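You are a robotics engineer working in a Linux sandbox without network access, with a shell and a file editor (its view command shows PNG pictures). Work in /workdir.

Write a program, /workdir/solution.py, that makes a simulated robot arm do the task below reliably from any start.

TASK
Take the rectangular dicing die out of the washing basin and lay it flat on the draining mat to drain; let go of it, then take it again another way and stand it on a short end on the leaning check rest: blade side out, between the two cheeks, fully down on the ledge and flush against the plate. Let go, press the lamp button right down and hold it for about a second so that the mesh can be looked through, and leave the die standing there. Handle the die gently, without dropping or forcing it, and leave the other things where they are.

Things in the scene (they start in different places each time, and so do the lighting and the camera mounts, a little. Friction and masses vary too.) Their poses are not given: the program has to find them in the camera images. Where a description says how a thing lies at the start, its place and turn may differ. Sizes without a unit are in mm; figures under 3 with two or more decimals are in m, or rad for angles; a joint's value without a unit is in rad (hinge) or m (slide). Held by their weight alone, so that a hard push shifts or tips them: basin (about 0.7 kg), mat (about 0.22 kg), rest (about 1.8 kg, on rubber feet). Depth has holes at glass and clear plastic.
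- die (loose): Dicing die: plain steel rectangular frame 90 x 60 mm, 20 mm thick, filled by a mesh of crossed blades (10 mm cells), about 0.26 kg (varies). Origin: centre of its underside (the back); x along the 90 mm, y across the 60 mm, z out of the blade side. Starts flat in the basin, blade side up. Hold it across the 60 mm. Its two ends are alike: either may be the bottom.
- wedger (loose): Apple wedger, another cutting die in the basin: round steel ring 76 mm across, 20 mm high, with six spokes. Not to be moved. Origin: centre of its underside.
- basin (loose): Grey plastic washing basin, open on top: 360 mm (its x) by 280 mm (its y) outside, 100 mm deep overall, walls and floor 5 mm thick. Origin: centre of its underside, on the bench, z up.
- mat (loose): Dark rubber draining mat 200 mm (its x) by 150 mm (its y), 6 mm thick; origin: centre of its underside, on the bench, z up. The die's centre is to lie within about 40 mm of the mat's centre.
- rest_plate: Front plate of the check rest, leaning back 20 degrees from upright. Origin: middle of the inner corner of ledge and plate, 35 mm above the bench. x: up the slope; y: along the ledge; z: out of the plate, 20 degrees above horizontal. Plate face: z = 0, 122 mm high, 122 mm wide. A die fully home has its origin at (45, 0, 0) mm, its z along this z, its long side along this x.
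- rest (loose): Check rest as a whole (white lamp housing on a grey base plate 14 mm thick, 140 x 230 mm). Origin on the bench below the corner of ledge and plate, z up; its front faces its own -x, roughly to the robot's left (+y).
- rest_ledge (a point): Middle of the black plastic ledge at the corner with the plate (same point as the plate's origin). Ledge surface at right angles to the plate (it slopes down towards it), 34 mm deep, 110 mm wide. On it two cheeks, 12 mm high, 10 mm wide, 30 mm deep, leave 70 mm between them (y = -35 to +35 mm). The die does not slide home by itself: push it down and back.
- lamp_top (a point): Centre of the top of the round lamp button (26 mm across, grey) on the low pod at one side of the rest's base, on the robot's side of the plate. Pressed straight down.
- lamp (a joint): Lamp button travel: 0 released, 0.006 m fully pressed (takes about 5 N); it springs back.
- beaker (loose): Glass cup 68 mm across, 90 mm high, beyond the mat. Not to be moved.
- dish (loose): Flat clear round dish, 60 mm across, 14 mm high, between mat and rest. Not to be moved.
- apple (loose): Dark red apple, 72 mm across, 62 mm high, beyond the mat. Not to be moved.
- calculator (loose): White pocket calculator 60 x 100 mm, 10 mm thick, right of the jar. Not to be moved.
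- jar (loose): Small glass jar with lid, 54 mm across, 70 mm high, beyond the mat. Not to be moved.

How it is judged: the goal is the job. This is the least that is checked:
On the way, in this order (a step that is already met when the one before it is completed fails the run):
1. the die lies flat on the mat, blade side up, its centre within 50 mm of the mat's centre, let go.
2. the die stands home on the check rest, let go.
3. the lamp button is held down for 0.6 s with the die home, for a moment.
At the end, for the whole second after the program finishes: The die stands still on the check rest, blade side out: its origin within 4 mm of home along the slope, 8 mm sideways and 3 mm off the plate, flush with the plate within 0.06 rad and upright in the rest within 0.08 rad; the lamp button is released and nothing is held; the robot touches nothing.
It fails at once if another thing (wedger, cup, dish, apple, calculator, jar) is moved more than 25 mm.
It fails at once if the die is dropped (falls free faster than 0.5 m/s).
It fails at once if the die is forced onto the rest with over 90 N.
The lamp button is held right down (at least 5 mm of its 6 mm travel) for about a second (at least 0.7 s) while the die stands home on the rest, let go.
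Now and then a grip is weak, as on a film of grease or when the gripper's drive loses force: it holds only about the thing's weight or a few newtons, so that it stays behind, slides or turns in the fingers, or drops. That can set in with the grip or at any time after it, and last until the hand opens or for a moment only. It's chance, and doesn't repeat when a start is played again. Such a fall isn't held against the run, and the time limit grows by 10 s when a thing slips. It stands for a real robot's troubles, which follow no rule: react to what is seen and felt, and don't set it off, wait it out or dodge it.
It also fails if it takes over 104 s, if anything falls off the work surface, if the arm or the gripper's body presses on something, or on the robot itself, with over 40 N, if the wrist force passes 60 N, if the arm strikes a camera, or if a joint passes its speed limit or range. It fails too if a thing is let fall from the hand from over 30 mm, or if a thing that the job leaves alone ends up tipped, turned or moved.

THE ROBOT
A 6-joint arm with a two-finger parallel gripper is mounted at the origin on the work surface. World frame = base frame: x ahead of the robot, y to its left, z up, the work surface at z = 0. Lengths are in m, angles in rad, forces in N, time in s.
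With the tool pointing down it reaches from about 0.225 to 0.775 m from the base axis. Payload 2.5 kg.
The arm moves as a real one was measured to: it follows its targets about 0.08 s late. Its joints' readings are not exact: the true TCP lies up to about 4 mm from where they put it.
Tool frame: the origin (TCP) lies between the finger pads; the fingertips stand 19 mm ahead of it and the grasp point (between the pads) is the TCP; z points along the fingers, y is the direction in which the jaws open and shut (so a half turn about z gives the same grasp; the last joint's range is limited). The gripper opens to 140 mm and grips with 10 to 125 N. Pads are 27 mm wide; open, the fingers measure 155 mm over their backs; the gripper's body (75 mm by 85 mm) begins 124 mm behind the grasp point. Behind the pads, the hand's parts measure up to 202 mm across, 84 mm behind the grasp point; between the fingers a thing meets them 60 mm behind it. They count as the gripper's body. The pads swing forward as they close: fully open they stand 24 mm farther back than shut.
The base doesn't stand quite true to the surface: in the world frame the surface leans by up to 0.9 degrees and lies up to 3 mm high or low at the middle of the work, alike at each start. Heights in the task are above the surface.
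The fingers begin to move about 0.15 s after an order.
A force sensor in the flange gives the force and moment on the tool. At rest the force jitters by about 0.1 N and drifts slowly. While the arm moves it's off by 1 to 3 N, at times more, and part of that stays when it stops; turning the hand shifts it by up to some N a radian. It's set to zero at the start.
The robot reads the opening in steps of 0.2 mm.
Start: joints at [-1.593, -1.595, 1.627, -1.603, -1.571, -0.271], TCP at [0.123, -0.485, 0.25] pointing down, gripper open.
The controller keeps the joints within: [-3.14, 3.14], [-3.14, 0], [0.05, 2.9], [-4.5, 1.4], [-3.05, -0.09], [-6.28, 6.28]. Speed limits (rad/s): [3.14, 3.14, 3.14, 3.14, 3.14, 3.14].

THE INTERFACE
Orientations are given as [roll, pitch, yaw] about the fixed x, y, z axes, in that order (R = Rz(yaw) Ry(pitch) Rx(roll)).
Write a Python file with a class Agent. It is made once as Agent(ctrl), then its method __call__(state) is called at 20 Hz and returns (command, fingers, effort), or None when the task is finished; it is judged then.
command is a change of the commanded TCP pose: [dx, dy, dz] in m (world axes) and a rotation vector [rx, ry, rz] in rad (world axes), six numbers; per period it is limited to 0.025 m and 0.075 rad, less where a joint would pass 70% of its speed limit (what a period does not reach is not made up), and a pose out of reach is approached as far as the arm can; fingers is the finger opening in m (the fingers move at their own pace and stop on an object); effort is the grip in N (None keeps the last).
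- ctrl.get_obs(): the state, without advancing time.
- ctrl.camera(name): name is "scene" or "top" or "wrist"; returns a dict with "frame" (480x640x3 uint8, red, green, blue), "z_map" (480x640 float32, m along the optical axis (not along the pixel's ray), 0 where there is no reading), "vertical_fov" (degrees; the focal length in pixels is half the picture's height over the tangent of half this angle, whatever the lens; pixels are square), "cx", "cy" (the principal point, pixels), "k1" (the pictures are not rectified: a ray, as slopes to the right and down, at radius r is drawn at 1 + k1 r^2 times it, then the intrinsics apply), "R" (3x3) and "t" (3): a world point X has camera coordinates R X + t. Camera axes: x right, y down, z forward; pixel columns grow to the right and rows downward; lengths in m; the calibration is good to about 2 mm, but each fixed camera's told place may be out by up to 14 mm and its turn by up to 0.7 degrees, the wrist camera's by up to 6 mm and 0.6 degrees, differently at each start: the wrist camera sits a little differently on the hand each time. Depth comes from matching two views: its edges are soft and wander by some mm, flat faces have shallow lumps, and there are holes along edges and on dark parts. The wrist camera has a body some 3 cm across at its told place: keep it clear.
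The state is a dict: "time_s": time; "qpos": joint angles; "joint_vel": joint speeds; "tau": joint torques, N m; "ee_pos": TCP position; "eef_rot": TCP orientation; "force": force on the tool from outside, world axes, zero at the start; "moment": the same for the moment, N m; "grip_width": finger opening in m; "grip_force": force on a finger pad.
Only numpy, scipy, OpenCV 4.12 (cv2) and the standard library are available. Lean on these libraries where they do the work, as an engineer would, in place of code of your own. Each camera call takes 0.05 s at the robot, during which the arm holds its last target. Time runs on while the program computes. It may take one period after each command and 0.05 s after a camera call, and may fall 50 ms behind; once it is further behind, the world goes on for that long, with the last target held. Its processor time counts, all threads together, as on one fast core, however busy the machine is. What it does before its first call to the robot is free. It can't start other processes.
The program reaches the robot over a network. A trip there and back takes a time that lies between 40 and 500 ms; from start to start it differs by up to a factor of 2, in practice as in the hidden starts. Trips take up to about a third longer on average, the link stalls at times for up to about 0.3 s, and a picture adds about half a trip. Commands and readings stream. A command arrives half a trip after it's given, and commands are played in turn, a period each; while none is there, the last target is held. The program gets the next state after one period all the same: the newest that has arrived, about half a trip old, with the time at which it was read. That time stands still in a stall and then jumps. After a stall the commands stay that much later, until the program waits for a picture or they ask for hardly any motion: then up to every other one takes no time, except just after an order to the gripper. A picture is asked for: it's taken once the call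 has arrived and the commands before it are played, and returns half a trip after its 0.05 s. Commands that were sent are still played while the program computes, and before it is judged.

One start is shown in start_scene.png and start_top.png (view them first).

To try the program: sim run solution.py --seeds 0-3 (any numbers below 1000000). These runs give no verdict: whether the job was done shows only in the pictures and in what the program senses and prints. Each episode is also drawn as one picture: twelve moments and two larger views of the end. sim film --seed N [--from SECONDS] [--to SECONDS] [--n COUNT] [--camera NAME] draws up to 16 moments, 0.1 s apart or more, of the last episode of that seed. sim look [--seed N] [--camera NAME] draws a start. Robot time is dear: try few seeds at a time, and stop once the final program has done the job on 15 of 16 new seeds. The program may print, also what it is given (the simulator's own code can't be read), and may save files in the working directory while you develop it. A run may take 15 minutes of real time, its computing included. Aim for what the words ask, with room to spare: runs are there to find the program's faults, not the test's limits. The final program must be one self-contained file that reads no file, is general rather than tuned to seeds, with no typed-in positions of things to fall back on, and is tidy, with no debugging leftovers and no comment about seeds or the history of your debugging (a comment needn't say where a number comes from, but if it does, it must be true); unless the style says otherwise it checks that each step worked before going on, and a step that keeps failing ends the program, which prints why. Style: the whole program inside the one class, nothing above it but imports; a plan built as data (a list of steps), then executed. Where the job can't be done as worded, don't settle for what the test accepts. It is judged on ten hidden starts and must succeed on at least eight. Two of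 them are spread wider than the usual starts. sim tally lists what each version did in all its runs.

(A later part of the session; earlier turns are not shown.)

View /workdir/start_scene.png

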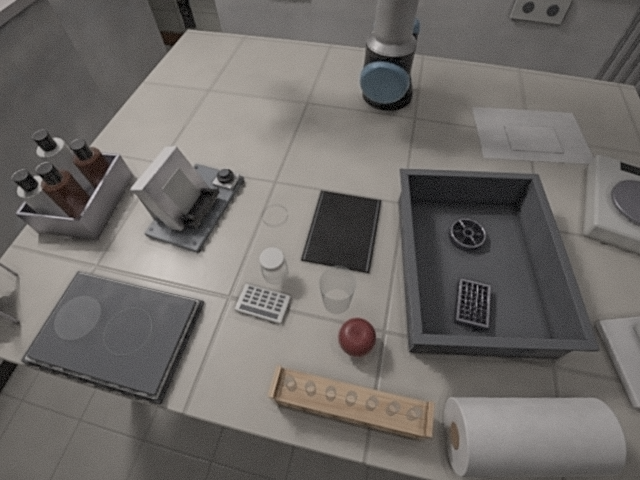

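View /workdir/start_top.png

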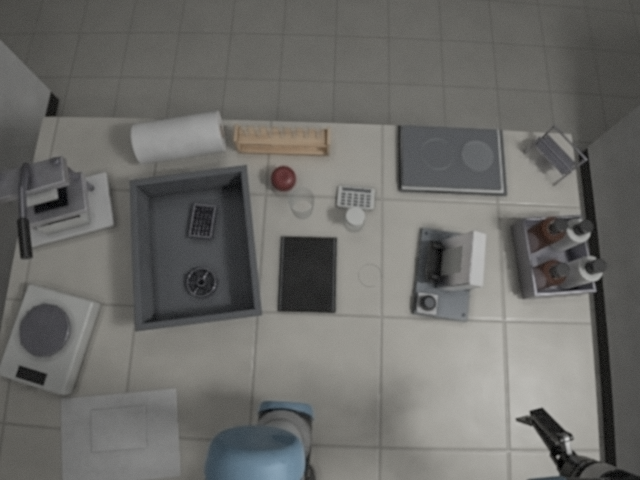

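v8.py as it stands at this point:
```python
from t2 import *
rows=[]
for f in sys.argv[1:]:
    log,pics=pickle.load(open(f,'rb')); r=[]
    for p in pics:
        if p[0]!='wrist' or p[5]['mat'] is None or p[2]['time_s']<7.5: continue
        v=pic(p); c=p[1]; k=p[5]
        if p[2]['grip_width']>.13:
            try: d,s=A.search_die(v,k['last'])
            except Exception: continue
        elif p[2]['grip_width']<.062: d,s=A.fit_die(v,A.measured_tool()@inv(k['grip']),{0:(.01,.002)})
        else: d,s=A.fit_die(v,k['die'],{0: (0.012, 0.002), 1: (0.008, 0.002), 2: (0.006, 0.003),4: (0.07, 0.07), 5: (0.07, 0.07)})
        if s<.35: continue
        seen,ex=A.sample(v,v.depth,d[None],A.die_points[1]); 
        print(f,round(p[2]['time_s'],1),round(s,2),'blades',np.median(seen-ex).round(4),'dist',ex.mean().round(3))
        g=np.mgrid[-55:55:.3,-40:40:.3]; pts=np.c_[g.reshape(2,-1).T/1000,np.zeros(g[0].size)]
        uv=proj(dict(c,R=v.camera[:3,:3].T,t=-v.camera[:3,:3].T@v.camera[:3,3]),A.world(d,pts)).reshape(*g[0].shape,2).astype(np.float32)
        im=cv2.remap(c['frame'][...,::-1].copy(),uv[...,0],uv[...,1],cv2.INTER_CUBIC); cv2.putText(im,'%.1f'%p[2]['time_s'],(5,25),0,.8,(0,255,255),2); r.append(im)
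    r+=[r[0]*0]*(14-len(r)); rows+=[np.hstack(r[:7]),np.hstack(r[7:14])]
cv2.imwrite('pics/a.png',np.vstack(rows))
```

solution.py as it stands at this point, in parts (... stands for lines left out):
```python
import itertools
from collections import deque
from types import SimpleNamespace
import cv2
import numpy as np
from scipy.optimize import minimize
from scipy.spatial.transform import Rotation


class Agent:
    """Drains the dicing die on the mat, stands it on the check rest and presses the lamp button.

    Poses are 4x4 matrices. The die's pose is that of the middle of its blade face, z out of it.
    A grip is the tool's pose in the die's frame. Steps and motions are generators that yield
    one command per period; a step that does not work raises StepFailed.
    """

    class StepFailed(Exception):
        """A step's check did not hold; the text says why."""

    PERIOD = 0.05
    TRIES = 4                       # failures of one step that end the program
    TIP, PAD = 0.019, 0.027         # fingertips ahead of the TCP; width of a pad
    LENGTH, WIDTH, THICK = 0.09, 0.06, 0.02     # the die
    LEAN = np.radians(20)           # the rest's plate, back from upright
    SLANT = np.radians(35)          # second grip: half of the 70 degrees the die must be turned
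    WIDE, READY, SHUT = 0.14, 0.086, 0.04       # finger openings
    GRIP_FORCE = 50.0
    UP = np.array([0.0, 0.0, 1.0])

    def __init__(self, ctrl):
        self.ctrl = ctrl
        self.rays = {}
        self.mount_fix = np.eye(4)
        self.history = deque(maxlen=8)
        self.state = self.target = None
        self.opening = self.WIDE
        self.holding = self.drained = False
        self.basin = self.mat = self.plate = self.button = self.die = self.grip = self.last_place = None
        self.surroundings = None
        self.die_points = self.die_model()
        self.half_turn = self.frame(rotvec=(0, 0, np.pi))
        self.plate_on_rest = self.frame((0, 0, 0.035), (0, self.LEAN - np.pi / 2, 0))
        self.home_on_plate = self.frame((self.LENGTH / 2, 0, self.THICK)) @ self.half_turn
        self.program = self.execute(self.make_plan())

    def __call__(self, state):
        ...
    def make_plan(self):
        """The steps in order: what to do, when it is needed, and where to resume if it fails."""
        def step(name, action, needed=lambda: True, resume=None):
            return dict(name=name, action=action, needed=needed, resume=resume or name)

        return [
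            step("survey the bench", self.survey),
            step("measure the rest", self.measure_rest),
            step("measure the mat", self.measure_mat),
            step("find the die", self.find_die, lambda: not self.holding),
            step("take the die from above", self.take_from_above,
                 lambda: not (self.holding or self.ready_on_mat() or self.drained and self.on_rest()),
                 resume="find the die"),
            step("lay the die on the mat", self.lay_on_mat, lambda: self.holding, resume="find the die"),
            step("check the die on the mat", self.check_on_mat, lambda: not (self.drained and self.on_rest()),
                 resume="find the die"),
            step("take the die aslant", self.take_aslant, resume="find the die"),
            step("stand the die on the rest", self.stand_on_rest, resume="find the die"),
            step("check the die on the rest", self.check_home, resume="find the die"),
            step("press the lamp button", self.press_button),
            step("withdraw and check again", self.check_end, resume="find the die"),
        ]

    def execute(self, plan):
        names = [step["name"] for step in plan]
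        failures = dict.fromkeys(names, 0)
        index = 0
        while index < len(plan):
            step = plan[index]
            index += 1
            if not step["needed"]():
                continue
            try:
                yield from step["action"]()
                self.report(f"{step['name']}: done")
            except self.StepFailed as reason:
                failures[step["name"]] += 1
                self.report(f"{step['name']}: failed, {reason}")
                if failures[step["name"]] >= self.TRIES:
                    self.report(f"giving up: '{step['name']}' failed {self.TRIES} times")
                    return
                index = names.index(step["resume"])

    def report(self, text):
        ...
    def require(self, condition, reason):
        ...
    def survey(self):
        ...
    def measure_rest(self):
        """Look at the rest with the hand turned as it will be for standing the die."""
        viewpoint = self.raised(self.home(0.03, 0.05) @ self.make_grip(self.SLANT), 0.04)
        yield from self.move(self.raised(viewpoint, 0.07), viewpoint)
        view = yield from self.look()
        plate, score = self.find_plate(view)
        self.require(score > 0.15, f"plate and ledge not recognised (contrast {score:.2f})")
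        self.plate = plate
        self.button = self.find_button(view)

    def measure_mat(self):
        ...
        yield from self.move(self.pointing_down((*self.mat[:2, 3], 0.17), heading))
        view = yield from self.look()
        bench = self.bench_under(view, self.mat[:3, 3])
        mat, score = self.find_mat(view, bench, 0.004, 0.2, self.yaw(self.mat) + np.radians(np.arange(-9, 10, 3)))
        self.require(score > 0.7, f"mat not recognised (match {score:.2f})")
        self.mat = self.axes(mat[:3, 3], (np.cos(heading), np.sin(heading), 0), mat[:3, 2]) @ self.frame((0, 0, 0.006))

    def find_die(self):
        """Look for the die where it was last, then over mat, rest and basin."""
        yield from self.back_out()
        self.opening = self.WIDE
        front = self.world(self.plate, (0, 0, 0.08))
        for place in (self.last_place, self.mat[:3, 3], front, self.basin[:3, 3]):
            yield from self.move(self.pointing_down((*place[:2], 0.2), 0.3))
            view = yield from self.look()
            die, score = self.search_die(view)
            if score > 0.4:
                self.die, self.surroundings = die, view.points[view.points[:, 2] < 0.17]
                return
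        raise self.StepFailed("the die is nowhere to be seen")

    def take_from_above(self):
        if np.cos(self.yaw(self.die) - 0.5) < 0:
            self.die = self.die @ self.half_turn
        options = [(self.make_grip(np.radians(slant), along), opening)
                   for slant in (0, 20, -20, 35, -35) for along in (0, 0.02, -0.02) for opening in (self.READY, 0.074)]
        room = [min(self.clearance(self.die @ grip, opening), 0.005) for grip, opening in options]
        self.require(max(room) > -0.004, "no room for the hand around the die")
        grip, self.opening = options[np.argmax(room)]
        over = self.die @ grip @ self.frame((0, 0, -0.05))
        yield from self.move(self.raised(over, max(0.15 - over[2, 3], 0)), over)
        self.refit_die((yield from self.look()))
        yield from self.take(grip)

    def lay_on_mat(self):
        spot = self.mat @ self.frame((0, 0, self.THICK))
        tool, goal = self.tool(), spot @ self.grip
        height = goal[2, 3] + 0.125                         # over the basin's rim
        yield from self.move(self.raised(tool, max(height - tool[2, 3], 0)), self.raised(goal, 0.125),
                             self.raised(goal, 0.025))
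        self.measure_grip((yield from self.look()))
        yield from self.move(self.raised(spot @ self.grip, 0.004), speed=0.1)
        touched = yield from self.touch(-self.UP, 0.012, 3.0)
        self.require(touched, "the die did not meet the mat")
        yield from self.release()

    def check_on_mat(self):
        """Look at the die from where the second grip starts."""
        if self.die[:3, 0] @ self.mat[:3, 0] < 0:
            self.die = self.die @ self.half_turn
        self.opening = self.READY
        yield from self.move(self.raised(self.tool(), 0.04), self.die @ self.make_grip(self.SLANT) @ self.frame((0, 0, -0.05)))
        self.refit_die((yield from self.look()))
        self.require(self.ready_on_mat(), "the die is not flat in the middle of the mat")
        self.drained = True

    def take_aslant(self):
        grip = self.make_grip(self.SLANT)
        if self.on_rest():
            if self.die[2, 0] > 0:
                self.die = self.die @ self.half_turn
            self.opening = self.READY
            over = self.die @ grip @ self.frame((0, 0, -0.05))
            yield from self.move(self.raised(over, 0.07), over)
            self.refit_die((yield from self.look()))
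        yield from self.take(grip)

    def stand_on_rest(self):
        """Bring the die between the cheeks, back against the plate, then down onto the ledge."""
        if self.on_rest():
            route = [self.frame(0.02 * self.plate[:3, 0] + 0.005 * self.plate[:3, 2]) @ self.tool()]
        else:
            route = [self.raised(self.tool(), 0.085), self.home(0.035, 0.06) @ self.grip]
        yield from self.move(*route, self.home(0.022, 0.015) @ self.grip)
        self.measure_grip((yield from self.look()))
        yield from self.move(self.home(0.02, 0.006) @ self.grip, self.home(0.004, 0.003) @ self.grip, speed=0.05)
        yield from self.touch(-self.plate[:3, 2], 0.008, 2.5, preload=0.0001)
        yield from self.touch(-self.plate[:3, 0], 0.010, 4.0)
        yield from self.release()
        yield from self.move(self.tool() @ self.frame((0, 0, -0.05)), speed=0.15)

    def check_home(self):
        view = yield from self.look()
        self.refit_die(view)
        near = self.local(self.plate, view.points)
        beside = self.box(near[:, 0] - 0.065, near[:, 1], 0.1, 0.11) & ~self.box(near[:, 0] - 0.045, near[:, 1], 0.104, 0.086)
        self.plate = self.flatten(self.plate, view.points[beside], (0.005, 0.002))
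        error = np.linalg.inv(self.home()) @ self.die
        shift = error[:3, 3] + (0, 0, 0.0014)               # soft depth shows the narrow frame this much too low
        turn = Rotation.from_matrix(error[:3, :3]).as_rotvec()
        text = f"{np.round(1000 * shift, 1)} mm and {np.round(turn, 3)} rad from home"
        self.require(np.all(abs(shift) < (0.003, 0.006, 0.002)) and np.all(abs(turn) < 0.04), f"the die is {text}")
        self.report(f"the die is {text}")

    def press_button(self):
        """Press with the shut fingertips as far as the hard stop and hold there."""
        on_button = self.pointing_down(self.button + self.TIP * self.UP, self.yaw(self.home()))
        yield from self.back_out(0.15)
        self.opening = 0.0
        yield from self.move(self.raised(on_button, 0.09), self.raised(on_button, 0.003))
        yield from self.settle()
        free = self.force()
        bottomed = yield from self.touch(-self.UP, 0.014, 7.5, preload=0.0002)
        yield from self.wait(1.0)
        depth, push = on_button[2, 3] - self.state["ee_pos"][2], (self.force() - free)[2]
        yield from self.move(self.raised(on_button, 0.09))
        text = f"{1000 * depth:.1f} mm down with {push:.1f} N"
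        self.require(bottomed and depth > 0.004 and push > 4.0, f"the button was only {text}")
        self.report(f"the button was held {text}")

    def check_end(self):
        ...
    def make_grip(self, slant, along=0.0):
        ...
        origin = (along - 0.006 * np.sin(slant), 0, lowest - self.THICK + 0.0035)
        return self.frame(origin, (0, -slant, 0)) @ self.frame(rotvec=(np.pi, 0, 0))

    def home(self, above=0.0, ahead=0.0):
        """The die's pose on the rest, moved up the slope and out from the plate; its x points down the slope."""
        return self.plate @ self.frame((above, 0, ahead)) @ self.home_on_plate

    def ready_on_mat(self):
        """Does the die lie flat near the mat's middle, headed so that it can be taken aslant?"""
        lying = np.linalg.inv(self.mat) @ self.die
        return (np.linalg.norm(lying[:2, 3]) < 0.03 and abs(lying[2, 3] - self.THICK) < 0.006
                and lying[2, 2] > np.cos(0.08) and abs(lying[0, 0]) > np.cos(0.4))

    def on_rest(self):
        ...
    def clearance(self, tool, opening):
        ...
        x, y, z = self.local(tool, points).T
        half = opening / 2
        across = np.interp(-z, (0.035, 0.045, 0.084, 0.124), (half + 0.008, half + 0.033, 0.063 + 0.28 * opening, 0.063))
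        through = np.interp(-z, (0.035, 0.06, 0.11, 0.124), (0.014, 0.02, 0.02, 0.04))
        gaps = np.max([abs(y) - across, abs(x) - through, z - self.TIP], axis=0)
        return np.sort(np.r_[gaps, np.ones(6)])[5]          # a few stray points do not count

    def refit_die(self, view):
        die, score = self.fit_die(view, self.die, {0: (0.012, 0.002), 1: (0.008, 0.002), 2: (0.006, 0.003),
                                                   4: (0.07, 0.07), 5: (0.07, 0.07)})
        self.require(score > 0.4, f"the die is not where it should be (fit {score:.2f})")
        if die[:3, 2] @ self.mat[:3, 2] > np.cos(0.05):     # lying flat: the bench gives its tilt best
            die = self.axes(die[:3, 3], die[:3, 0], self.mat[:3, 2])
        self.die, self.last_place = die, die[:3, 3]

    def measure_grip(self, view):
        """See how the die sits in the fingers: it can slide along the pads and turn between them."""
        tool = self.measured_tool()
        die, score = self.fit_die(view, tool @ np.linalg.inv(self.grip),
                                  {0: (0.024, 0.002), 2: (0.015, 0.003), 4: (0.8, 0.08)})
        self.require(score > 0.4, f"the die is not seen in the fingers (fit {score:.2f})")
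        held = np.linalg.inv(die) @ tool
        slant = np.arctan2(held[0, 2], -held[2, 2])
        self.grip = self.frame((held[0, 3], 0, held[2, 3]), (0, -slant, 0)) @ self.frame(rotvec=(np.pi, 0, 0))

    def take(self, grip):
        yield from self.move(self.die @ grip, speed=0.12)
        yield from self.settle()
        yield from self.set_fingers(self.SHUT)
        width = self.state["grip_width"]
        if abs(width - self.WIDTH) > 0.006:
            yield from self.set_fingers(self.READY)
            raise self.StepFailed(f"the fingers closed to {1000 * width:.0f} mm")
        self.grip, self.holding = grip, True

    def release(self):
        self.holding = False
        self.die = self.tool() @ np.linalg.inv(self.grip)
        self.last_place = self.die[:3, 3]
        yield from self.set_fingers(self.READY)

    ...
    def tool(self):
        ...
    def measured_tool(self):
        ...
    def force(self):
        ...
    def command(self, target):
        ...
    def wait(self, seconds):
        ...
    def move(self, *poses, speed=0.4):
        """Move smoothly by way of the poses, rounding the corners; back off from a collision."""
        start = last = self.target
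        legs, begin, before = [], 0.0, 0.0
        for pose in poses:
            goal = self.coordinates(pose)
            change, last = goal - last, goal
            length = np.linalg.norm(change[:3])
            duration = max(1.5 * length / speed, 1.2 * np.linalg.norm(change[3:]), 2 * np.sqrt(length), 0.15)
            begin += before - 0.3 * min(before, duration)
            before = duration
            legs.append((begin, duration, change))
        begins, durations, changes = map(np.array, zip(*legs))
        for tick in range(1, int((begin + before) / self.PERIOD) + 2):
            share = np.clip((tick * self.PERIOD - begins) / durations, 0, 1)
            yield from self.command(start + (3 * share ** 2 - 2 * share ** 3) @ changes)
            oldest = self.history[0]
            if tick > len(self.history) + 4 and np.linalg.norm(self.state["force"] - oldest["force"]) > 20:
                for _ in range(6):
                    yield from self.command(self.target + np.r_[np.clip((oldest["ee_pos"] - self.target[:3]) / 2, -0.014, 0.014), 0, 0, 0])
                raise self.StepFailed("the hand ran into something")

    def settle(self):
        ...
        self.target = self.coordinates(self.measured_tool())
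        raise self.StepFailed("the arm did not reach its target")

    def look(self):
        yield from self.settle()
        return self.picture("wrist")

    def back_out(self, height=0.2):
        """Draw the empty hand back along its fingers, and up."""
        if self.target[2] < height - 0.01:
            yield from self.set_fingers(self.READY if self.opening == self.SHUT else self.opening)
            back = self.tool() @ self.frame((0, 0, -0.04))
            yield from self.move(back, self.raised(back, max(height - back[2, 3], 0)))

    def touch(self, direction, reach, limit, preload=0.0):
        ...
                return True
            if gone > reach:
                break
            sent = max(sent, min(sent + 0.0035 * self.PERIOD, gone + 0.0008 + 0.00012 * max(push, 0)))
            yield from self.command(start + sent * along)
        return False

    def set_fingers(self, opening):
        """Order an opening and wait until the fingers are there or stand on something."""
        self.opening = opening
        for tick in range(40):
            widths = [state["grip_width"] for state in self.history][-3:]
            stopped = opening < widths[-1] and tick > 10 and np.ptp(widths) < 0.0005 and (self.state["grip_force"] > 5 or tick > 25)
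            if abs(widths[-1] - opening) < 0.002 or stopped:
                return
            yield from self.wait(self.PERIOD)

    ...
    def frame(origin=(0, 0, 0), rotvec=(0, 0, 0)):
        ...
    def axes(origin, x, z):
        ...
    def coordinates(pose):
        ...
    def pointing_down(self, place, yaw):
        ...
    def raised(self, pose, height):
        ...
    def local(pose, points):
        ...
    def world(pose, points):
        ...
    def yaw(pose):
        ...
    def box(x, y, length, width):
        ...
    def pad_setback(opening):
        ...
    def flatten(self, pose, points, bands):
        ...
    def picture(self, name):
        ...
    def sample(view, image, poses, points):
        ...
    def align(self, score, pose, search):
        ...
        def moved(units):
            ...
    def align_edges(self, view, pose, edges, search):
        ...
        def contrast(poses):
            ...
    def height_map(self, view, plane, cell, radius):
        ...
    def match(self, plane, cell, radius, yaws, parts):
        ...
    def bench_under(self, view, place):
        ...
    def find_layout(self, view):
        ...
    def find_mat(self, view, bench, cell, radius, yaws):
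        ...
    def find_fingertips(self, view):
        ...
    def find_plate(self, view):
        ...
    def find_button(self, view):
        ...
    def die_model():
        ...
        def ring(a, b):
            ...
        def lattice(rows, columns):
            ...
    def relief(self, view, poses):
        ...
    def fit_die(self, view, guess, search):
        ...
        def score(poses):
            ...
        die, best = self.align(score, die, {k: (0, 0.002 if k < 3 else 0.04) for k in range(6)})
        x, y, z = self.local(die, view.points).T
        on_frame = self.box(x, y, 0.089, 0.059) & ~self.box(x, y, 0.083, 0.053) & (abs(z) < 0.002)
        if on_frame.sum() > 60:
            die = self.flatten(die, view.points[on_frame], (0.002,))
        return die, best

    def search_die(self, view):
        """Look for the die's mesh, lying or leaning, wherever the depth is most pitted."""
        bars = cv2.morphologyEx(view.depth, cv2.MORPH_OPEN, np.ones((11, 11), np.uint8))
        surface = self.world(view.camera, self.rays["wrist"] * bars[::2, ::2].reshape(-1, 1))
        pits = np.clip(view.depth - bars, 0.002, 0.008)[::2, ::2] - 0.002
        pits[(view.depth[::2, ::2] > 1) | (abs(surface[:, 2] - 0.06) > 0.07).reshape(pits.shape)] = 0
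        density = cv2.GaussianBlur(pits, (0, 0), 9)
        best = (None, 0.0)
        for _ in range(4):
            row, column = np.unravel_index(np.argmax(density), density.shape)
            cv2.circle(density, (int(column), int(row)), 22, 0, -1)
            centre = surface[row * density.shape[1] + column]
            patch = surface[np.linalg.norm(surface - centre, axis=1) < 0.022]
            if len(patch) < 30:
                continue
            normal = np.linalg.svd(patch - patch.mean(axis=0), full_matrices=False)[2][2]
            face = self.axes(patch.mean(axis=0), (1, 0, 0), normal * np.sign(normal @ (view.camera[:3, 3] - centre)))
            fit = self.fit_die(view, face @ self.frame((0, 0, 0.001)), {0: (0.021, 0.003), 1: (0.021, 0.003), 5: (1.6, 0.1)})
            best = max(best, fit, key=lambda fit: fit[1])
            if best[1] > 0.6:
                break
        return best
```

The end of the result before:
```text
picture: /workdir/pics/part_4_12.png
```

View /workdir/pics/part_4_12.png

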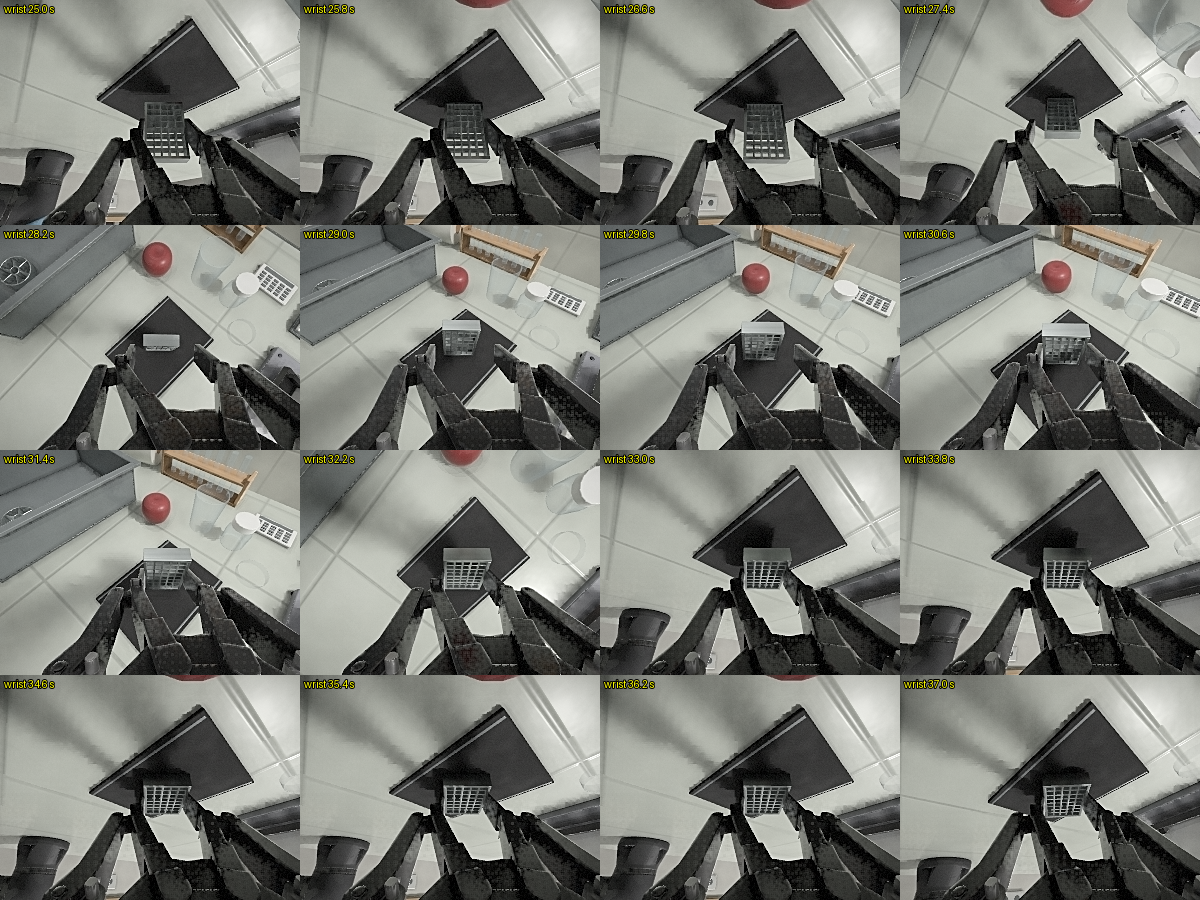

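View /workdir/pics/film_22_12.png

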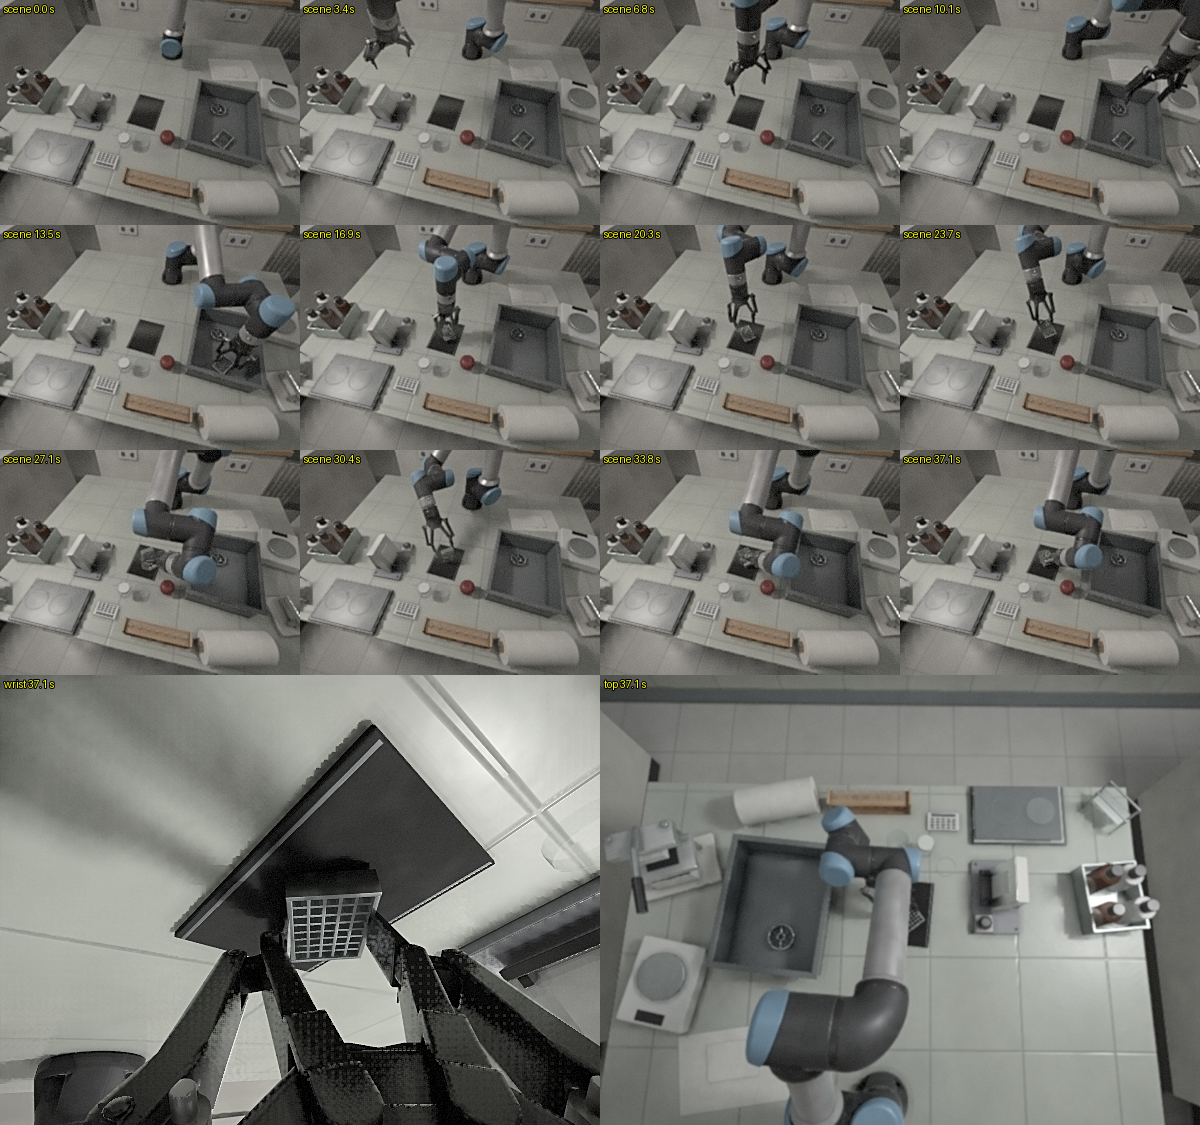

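```bash
cd /workdir; python3 - <<'E'
s=open('solution.py').read()
def between(a,b,new):
    global s
    i=s.index(a); j=s.index(b,i); s=s[:i]+new+s[j:]
def rep(a,b):
    global s
    assert s.count(a)==1,(a,s.count(a)); s=s.replace(a,b)
rep("self.holding = self.drained = False","self.holding = self.drained = self.upside_down = False")
rep('''The die's pose is that of the middle of its blade face, z out of it.''','''The die's pose is that of the middle of its visible face, z out of it.''')
rep("    WIDE, READY","    TURN_SLANT = np.radians(45)     # grip for turning over a die that fell on its blades\n    WIDE, READY")
between("        return [\n            step(\"survey","    def execute",'''        def empty():
            return not self.holding

        again = "find the die"
        return [
            step("survey the bench", self.survey),
            step("measure the rest", self.measure_rest),
            step("measure the mat", self.measure_mat),
            step("find the die", self.find_die, empty),
            step("pick up the die", self.pick_up, empty, again),
            step("turn the die over", self.turn_over, lambda: self.upside_down and self.held_aslant(), again),
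            step("lay the die on the mat", self.lay_on_mat,
                 lambda: self.upside_down or not (self.drained and self.held_aslant()), again),
            step("check the die on the mat", self.check_on_mat, empty, again),
            step("take the die aslant", lambda: self.take(self.make_grip(self.SLANT)), empty, again),
            step("stand the die on the rest", self.stand_on_rest, resume=again),
            step("check the die on the rest", self.check_home, resume=again),
            step("press the lamp button", self.press_button),
            step("check the die again", self.check_end, resume=again),
        ]

''')
rep("viewpoint = self.raised(self.home(0.03, 0.05) @ self.make_grip(self.SLANT), 0.04)","viewpoint = self.rest_viewpoint()")
between("    def find_die","    def check_home",'''    def find_die(self):
        """Look for the die where it was last, then at the rest, on the mat and in the basin."""
        yield from self.back_out(0.19)
        self.opening = self.WIDE
        viewpoints = [self.pointing_down((*place[:2], 0.2), 0.3)
                      for place in (self.last_place, self.mat[:3, 3], self.basin[:3, 3])]
        at_rest = np.linalg.norm(self.last_place - self.home()[:3, 3]) < 0.1
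        viewpoints.insert(0 if at_rest else 1, self.rest_viewpoint())
        for viewpoint in viewpoints:
            yield from self.move(viewpoint)
            view = yield from self.look()
            die, score = self.search_die(view)
            if score > 0.5:
                self.die, self.surroundings = die, self.without_hand(view.points)
                return
        raise self.StepFailed("the die's mesh is nowhere to be seen")

    def pick_up(self):
        """Take the die from where it lies; a closer look shows which face is up, and may change the grip."""
        for _ in range(2):
            assumed = self.upside_down
            grip = self.choose_grip()
            view = yield from self.approach(grip)
            self.upside_down = self.shows_back(view)
            if self.upside_down == assumed:
                break
        yield from self.take(grip)

    def turn_over(self):
        """Stand the die on an end on the mat, and take it again from its blade side."""
        on_end = (self.mat @ self.frame(rotvec=(0, 0, -1.5)) @ self.frame((0.02, 0, self.LENGTH / 2), (0, np.pi / 2, 0)))
        yield from self.set_down(on_end, 0.06)
        self.die = self.die @ self.frame((0, 0, -self.THICK), (np.pi, 0, 0))
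        self.upside_down = False
        yield from self.back_out(0.18)
        grip = self.make_grip(self.TURN_SLANT, -0.012)
        yield from self.approach(grip)
        yield from self.take(grip)

    def lay_on_mat(self):
        yield from self.set_down(self.mat @ self.frame((0, 0, self.THICK)), 0.125)

    def check_on_mat(self):
        """Look at the die from where the second grip starts."""
        over = self.die @ self.make_grip(self.SLANT) @ self.frame((0, 0, -0.05))
        yield from self.move(self.raised(self.tool(), 0.04), over)
        view = yield from self.look()
        self.refit_die(view)
        lying = np.linalg.inv(self.mat) @ self.die
        self.require(np.linalg.norm(lying[:2, 3]) < 0.03 and abs(lying[2, 3] - self.THICK) < 0.008
                     and lying[2, 2] > np.cos(0.08), "the die is not flat in the middle of the mat")
        self.upside_down = self.shows_back(view)
        self.require(not self.upside_down, "the die lies blade side down")
        self.drained = True

    def stand_on_rest(self):
        """Bring the die over the cheeks, back against the plate, then down onto the ledge."""
        tool = self.tool()
        yield from self.move(self.raised(tool, max(0.115 - tool[2, 3], 0.02)), self.home(0.03, 0.05) @ self.grip)
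        for ahead in (0.012, 0.005):
            self.measure_grip((yield from self.look()))
            self.require(self.held_aslant(), "the die has moved too far in the fingers")
            yield from self.move(self.home(0.02, ahead) @ self.grip, speed=0.15)
        yield from self.touch(-self.plate[:3, 2], 0.010, 2.5, preload=-0.0001)
        yield from self.touch(-self.plate[:3, 0], 0.026, 4.0, quick=0.016)
        self.measure_grip((yield from self.look()))
        gap = self.local(self.home(), (self.tool() @ np.linalg.inv(self.grip))[:3, 3])
        self.require(np.linalg.norm(gap) < 0.007, f"the die stopped {np.round(1000 * gap, 1)} mm from home")
        yield from self.release()
        yield from self.move(self.tool() @ self.frame((0, 0, -0.05)), speed=0.15)

''')
rep("self.raised(on_button, 0.09), self.raised(on_button, 0.003))","self.raised(on_button, 0.09), self.raised(on_button, 0.005))")
rep("0.014, 7.5, preload=0.0002)","0.017, 7.5, quick=0.006, preload=0.0003)")
rep("depth > 0.004","depth > 0.003")
between("    def ready_on_mat","    def refit_die",'''    def rest_viewpoint(self):
        return self.raised(self.home(0.03, 0.05) @ self.make_grip(self.SLANT), 0.04)

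    def held_aslant(self):
        """Is the die held so that it can be stood on an end, the fingers clear of what it stands on?"""
        slant = np.arctan2(self.grip[0, 2], -self.grip[2, 2])
        return self.holding and np.radians(25) < slant < np.radians(65) and self.grip[0, 3] < 0.008

    def choose_grip(self):
        """The grip that best suits what comes next, of those that the arm reaches and that have room."""
        wanted = self.TURN_SLANT if self.upside_down else self.SLANT if self.drained else 0.0
        options = []
        for die, slant, along, opening in itertools.product(
                (self.die, self.die @ self.half_turn), np.radians((0, 20, 35, 45, 55)), (0, -0.015, 0.015), (self.READY, 0.074)):
            grip = self.make_grip(slant, along)
            tool = die @ grip
            wrist = self.world(tool, (0, 0, -0.33))
            if tool[2, 2] < -np.cos(0.9) and 0.23 < np.linalg.norm(wrist[:2]) < 0.78:
                cost = (abs(slant - wanted) + 0.05 * abs(self.yaw(tool) - 0.7) + 3 * abs(along) + 5 * (self.READY - opening))
                options.append((cost, die, grip, opening))
        options.sort(key=lambda option: option[0])
        x, y, z = self.local(self.die, self.surroundings).T
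        others = self.surroundings[(np.hypot(x, y) < 0.3) & ~(self.box(x, y, 0.102, 0.072) & (abs(z) < 0.03))
                                   & ~(self.box(x, y, 0.16, 0.13) & (z < 0.008 - self.THICK))]
        best, most = None, -0.004
        for _, die, grip, opening in options:
            room = self.clearance(others, die @ grip, opening)
            if room > most:
                best, most = (die, grip, opening), room
            if room > 0.005:
                break
        self.require(best is not None, "no room for the hand around the die")
        self.die, grip, self.opening = best
        return grip

    def hand_gaps(self, points, tool, opening):
        """Each point's distance from the hand's outline (pads, links, body), negative inside it."""
        x, y, z = self.local(tool, points).T
        half = opening / 2
        across = np.interp(-z, (0.035, 0.045, 0.084, 0.124), (half + 0.008, half + 0.033, 0.063 + 0.28 * opening, 0.063))
        through = np.interp(-z, (0.035, 0.06, 0.11, 0.124), (0.014, 0.02, 0.02, 0.045))
        return np.max([abs(y) - across, abs(x) - through, z - self.TIP], axis=0)

    def clearance(self, points, tool, opening):
        """Least gap between the hand and the points; a few stray ones do not count."""
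        return np.partition(np.r_[self.hand_gaps(points, tool, opening), np.ones(6)], 5)[5]

    def without_hand(self, points):
        return points[(self.hand_gaps(points, self.tool(), self.opening) > 0.02) & (points[:, 2] < 0.17)]

''')
rep("{0: (0.012, 0.002), 1: (0.008, 0.002), 2: (0.006, 0.003),","{0: (0.012, 0.002), 1: (0.008, 0.002), 2: (0.009, 0.003),")
rep("{0: (0.024, 0.002), 2: (0.015, 0.003), 4: (0.8, 0.08)})","{0: (0.036, 0.003), 2: (0.021, 0.003), 4: (1.0, 0.08)})")
rep('''    def take(self, grip):''','''    def approach(self, grip):
        """Come down to just short of a grip and measure the die from there."""
        over = self.die @ grip @ self.frame((0, 0, -0.05))
        yield from self.move(self.raised(over, max(0.17 - over[2, 3], 0.02)), over)
        view = yield from self.look()
        self.refit_die(view)
        return view

    def take(self, grip):''')
rep('''    def release(self):''','''    def set_down(self, spot, height):
        """Carry the die at a height to a spot on the mat, lower it until it is felt to rest, and let go."""
        tool, goal = self.tool(), spot @ self.grip
        yield from self.move(self.raised(tool, max(goal[2, 3] + height - tool[2, 3], 0.03)),
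                             self.raised(goal, height), self.raised(goal, 0.03))
        self.measure_grip((yield from self.look()))
        yield from self.move(self.raised(spot @ self.grip, 0.018), speed=0.1)
        touched = yield from self.touch(-self.UP, 0.028, 3.0, quick=0.013)
        self.require(touched, "the die did not meet the mat")
        yield from self.release()

    def release(self):''')
rep('''            change, last = goal - last, goal
''','''            short_way = (goal[5] - last[5] + np.pi) % (2 * np.pi) - np.pi
            if abs(short_way) < 1:                          # long turns unwind the last joint
                goal[5] = last[5] + short_way
            change, last = goal - last, goal
''')
between("    def back_out","    def set_fingers",'''    def back_out(self, height):
        """Draw the empty hand back along its fingers, and up to a height."""
        if self.target[2] < height - 0.025:
            if self.opening == self.SHUT:
                yield from self.set_fingers(self.READY)
            back = self.tool() @ self.frame((0, 0, -0.04))
            yield from self.move(back, self.raised(back, max(height - back[2, 3], 0)))

    def touch(self, direction, reach, limit, quick=0.0, preload=0.0):
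        """Creep along a direction until the force against it passes a limit; returns whether it did.

        The first stretch, quick, goes at double pace. The target is kept within a short lead of
        the newest reading, so a slow or stalled link cannot drive the hand hard into the contact."""
        yield from self.settle()
        yield from self.wait(0.15)
        start, origin, free = self.target, self.state["ee_pos"], self.force()
        along, sent = np.r_[direction, 0, 0, 0], 0.0
        for _ in range(round(15 / self.PERIOD)):
            gone, push = (self.state["ee_pos"] - origin) @ direction, (free - self.state["force"]) @ direction
            if push > limit:
                yield from self.command(start + (gone + preload) * along)
                yield from self.wait(0.2)
                return True
            if gone > reach:
                break
            pace = 2 if sent < quick else 1
            lead = 0.0008 * pace + 0.00012 * max(push, 0)   # the arm gives way a little under load
            sent = max(sent, min(sent + 0.0035 * pace * self.PERIOD, gone + lead))
            yield from self.command(start + sent * along)
        return False

''')
rep("    def search_die(",'''    def shows_back(self, view):
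        return False

    def search_die(''')
open('solution.py','w').write(s)
E
cat > flip.txt <<'E'


_B=Agent
class Agent(_B):
    _k=0
    def shows_back(s,v):
        r=super().shows_back(v)
        return (not r) if s._k==0 else r
    def turn_over(s):
        s._k+=1
        yield from super().turn_over()
E
cat solution.py dbg.txt flip.txt > dev.py; sim run dev.py --seeds 12-13; python3 v8.py $(ls -t data/r*.pkl|head -2) 2>&1 | tail -1;  sed -i "s/A.search_die(v,k\['last'\])/A.search_die(v)/" v8.py; python3 v8.py $(ls -t data/r*.pkl|head -2)
```

View /workdir/pics/a.png

```text
seed 12: stopped at 17.05 s: the force at the wrist passed 60 N (17.05 s, 0.34 s of it while the program computed)
  peaks (forces smoothed over 0.04 s; joint_speed as a share of its limit): {'wrist_N': 63.94, 'joint_speed': 0.43}
seed 13: ran (85.29 s, 0.44 s of it while the program computed)
  peaks (forces smoothed over 0.04 s; joint_speed as a share of its limit): {'wrist_N': 18.49, 'joint_speed': 0.7}
  printed:
     19.3 s  lay the die on the mat: failed, the arm did not reach its target
       grip moved [ 0.2 -0.  -0.2] [-0.  -0.6  0. ] F 51
       touch True 18.5 peak 18.6 t 27.1
     28.6 s  check the die on the mat: failed, the die lies blade side down
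       grip moved [-0.4  0.  -0.1] [ 0.   0.4 -0. ] F 50
       touch True 13.1 peak 9.4 t 42.5
       grip moved [ 0.3 -0.   0.8] [0.  0.8 0. ] F 50
       touch True 17.9 peak 13.6 t 59.8
       grip moved [-0.1  0.   0.4] [-0.   0.4 -0. ] F 50
       grip moved [0.2 0.  0.2] [ 0.   0.1 -0. ] F 50
       touch True 4.5 peak 7.9 t 69.5
       touch True 19.9 peak 5.6 t 74.7
       grip moved [ 0.5 -0.   0. ] [ 0.  -0.3 -0. ] F 51
     76.3 s  the die is [-0.  -1.1  0.1] mm and [-0.005  0.003  0.005] rad from home
       touch True 9.6 peak 16.9 t 80.8
     82.5 s  the button was held 4.0 mm down with 7.1 N
     83.6 s  the die is [-0.5 -0.8 -0.2] mm and [-0.011 -0.003  0.005] rad from home
    /workdir/data/r21883202.pkl min grip 49.63635488413274
seed 12 drawn, picture: /workdir/pics/film_24_12.png
seed 13 drawn, picture: /workdir/pics/film_24_13.png
2 run
data/r21824195.pkl 61.5 0.78 blades 0.0028 dist 0.278
data/r21883202.pkl 8.5 0.86 blades 0.0042 dist 0.378
data/r21883202.pkl 11.0 0.93 blades 0.0029 dist 0.256
data/r21883202.pkl 12.8 0.94 blades 0.0027 dist 0.258
data/r21883202.pkl 21.0 0.56 blades 0.003 dist 0.211
data/r21883202.pkl 28.6 0.94 blades 0.0025 dist 0.266
data/r21883202.pkl 31.0 0.9 blades 0.0039 dist 0.391
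data/r21883202.pkl 33.1 0.92 blades 0.0022 dist 0.265
data/r21883202.pkl 38.4 0.66 blades 0.0026 dist 0.216
data/r21883202.pkl 48.4 0.74 blades 0.0018 dist 0.28
data/r21883202.pkl 54.2 0.72 blades 0.0019 dist 0.223
data/r21883202.pkl 61.1 0.93 blades 0.0017 dist 0.266
data/r21883202.pkl 65.6 0.69 blades 0.002 dist 0.216
data/r21883202.pkl 66.5 0.68 blades 0.002 dist 0.216
data/r21883202.pkl 74.7 0.59 blades 0.0022 dist 0.216
data/r21883202.pkl 76.3 0.81 blades 0.0017 dist 0.266
data/r21883202.pkl 83.6 0.81 blades 0.0019 dist 0.271
data/r21824195.pkl 9.7 0.91 blades 0.0028 dist 0.408
data/r21824195.pkl 11.9 0.84 blades 0.0019 dist 0.269
data/r21824195.pkl 16.5 0.64 blades 0.002 dist 0.221
data/r21824195.pkl 21.9 0.94 blades 0.0024 dist 0.273
data/r21824195.pkl 29.6 0.79 blades 0.0039 dist 0.396
data/r21824195.pkl 32.4 0.86 blades 0.0025 dist 0.262
data/r21824195.pkl 36.6 0.67 blades 0.0029 dist 0.216
data/r21824195.pkl 41.6 0.94 blades 0.0023 dist 0.272
data/r21824195.pkl 46.5 0.63 blades 0.003 dist 0.222
data/r21824195.pkl 52.9 0.79 blades 0.0026 dist 0.272
data/r21824195.pkl 61.5 0.78 blades 0.0028 dist 0.278
```

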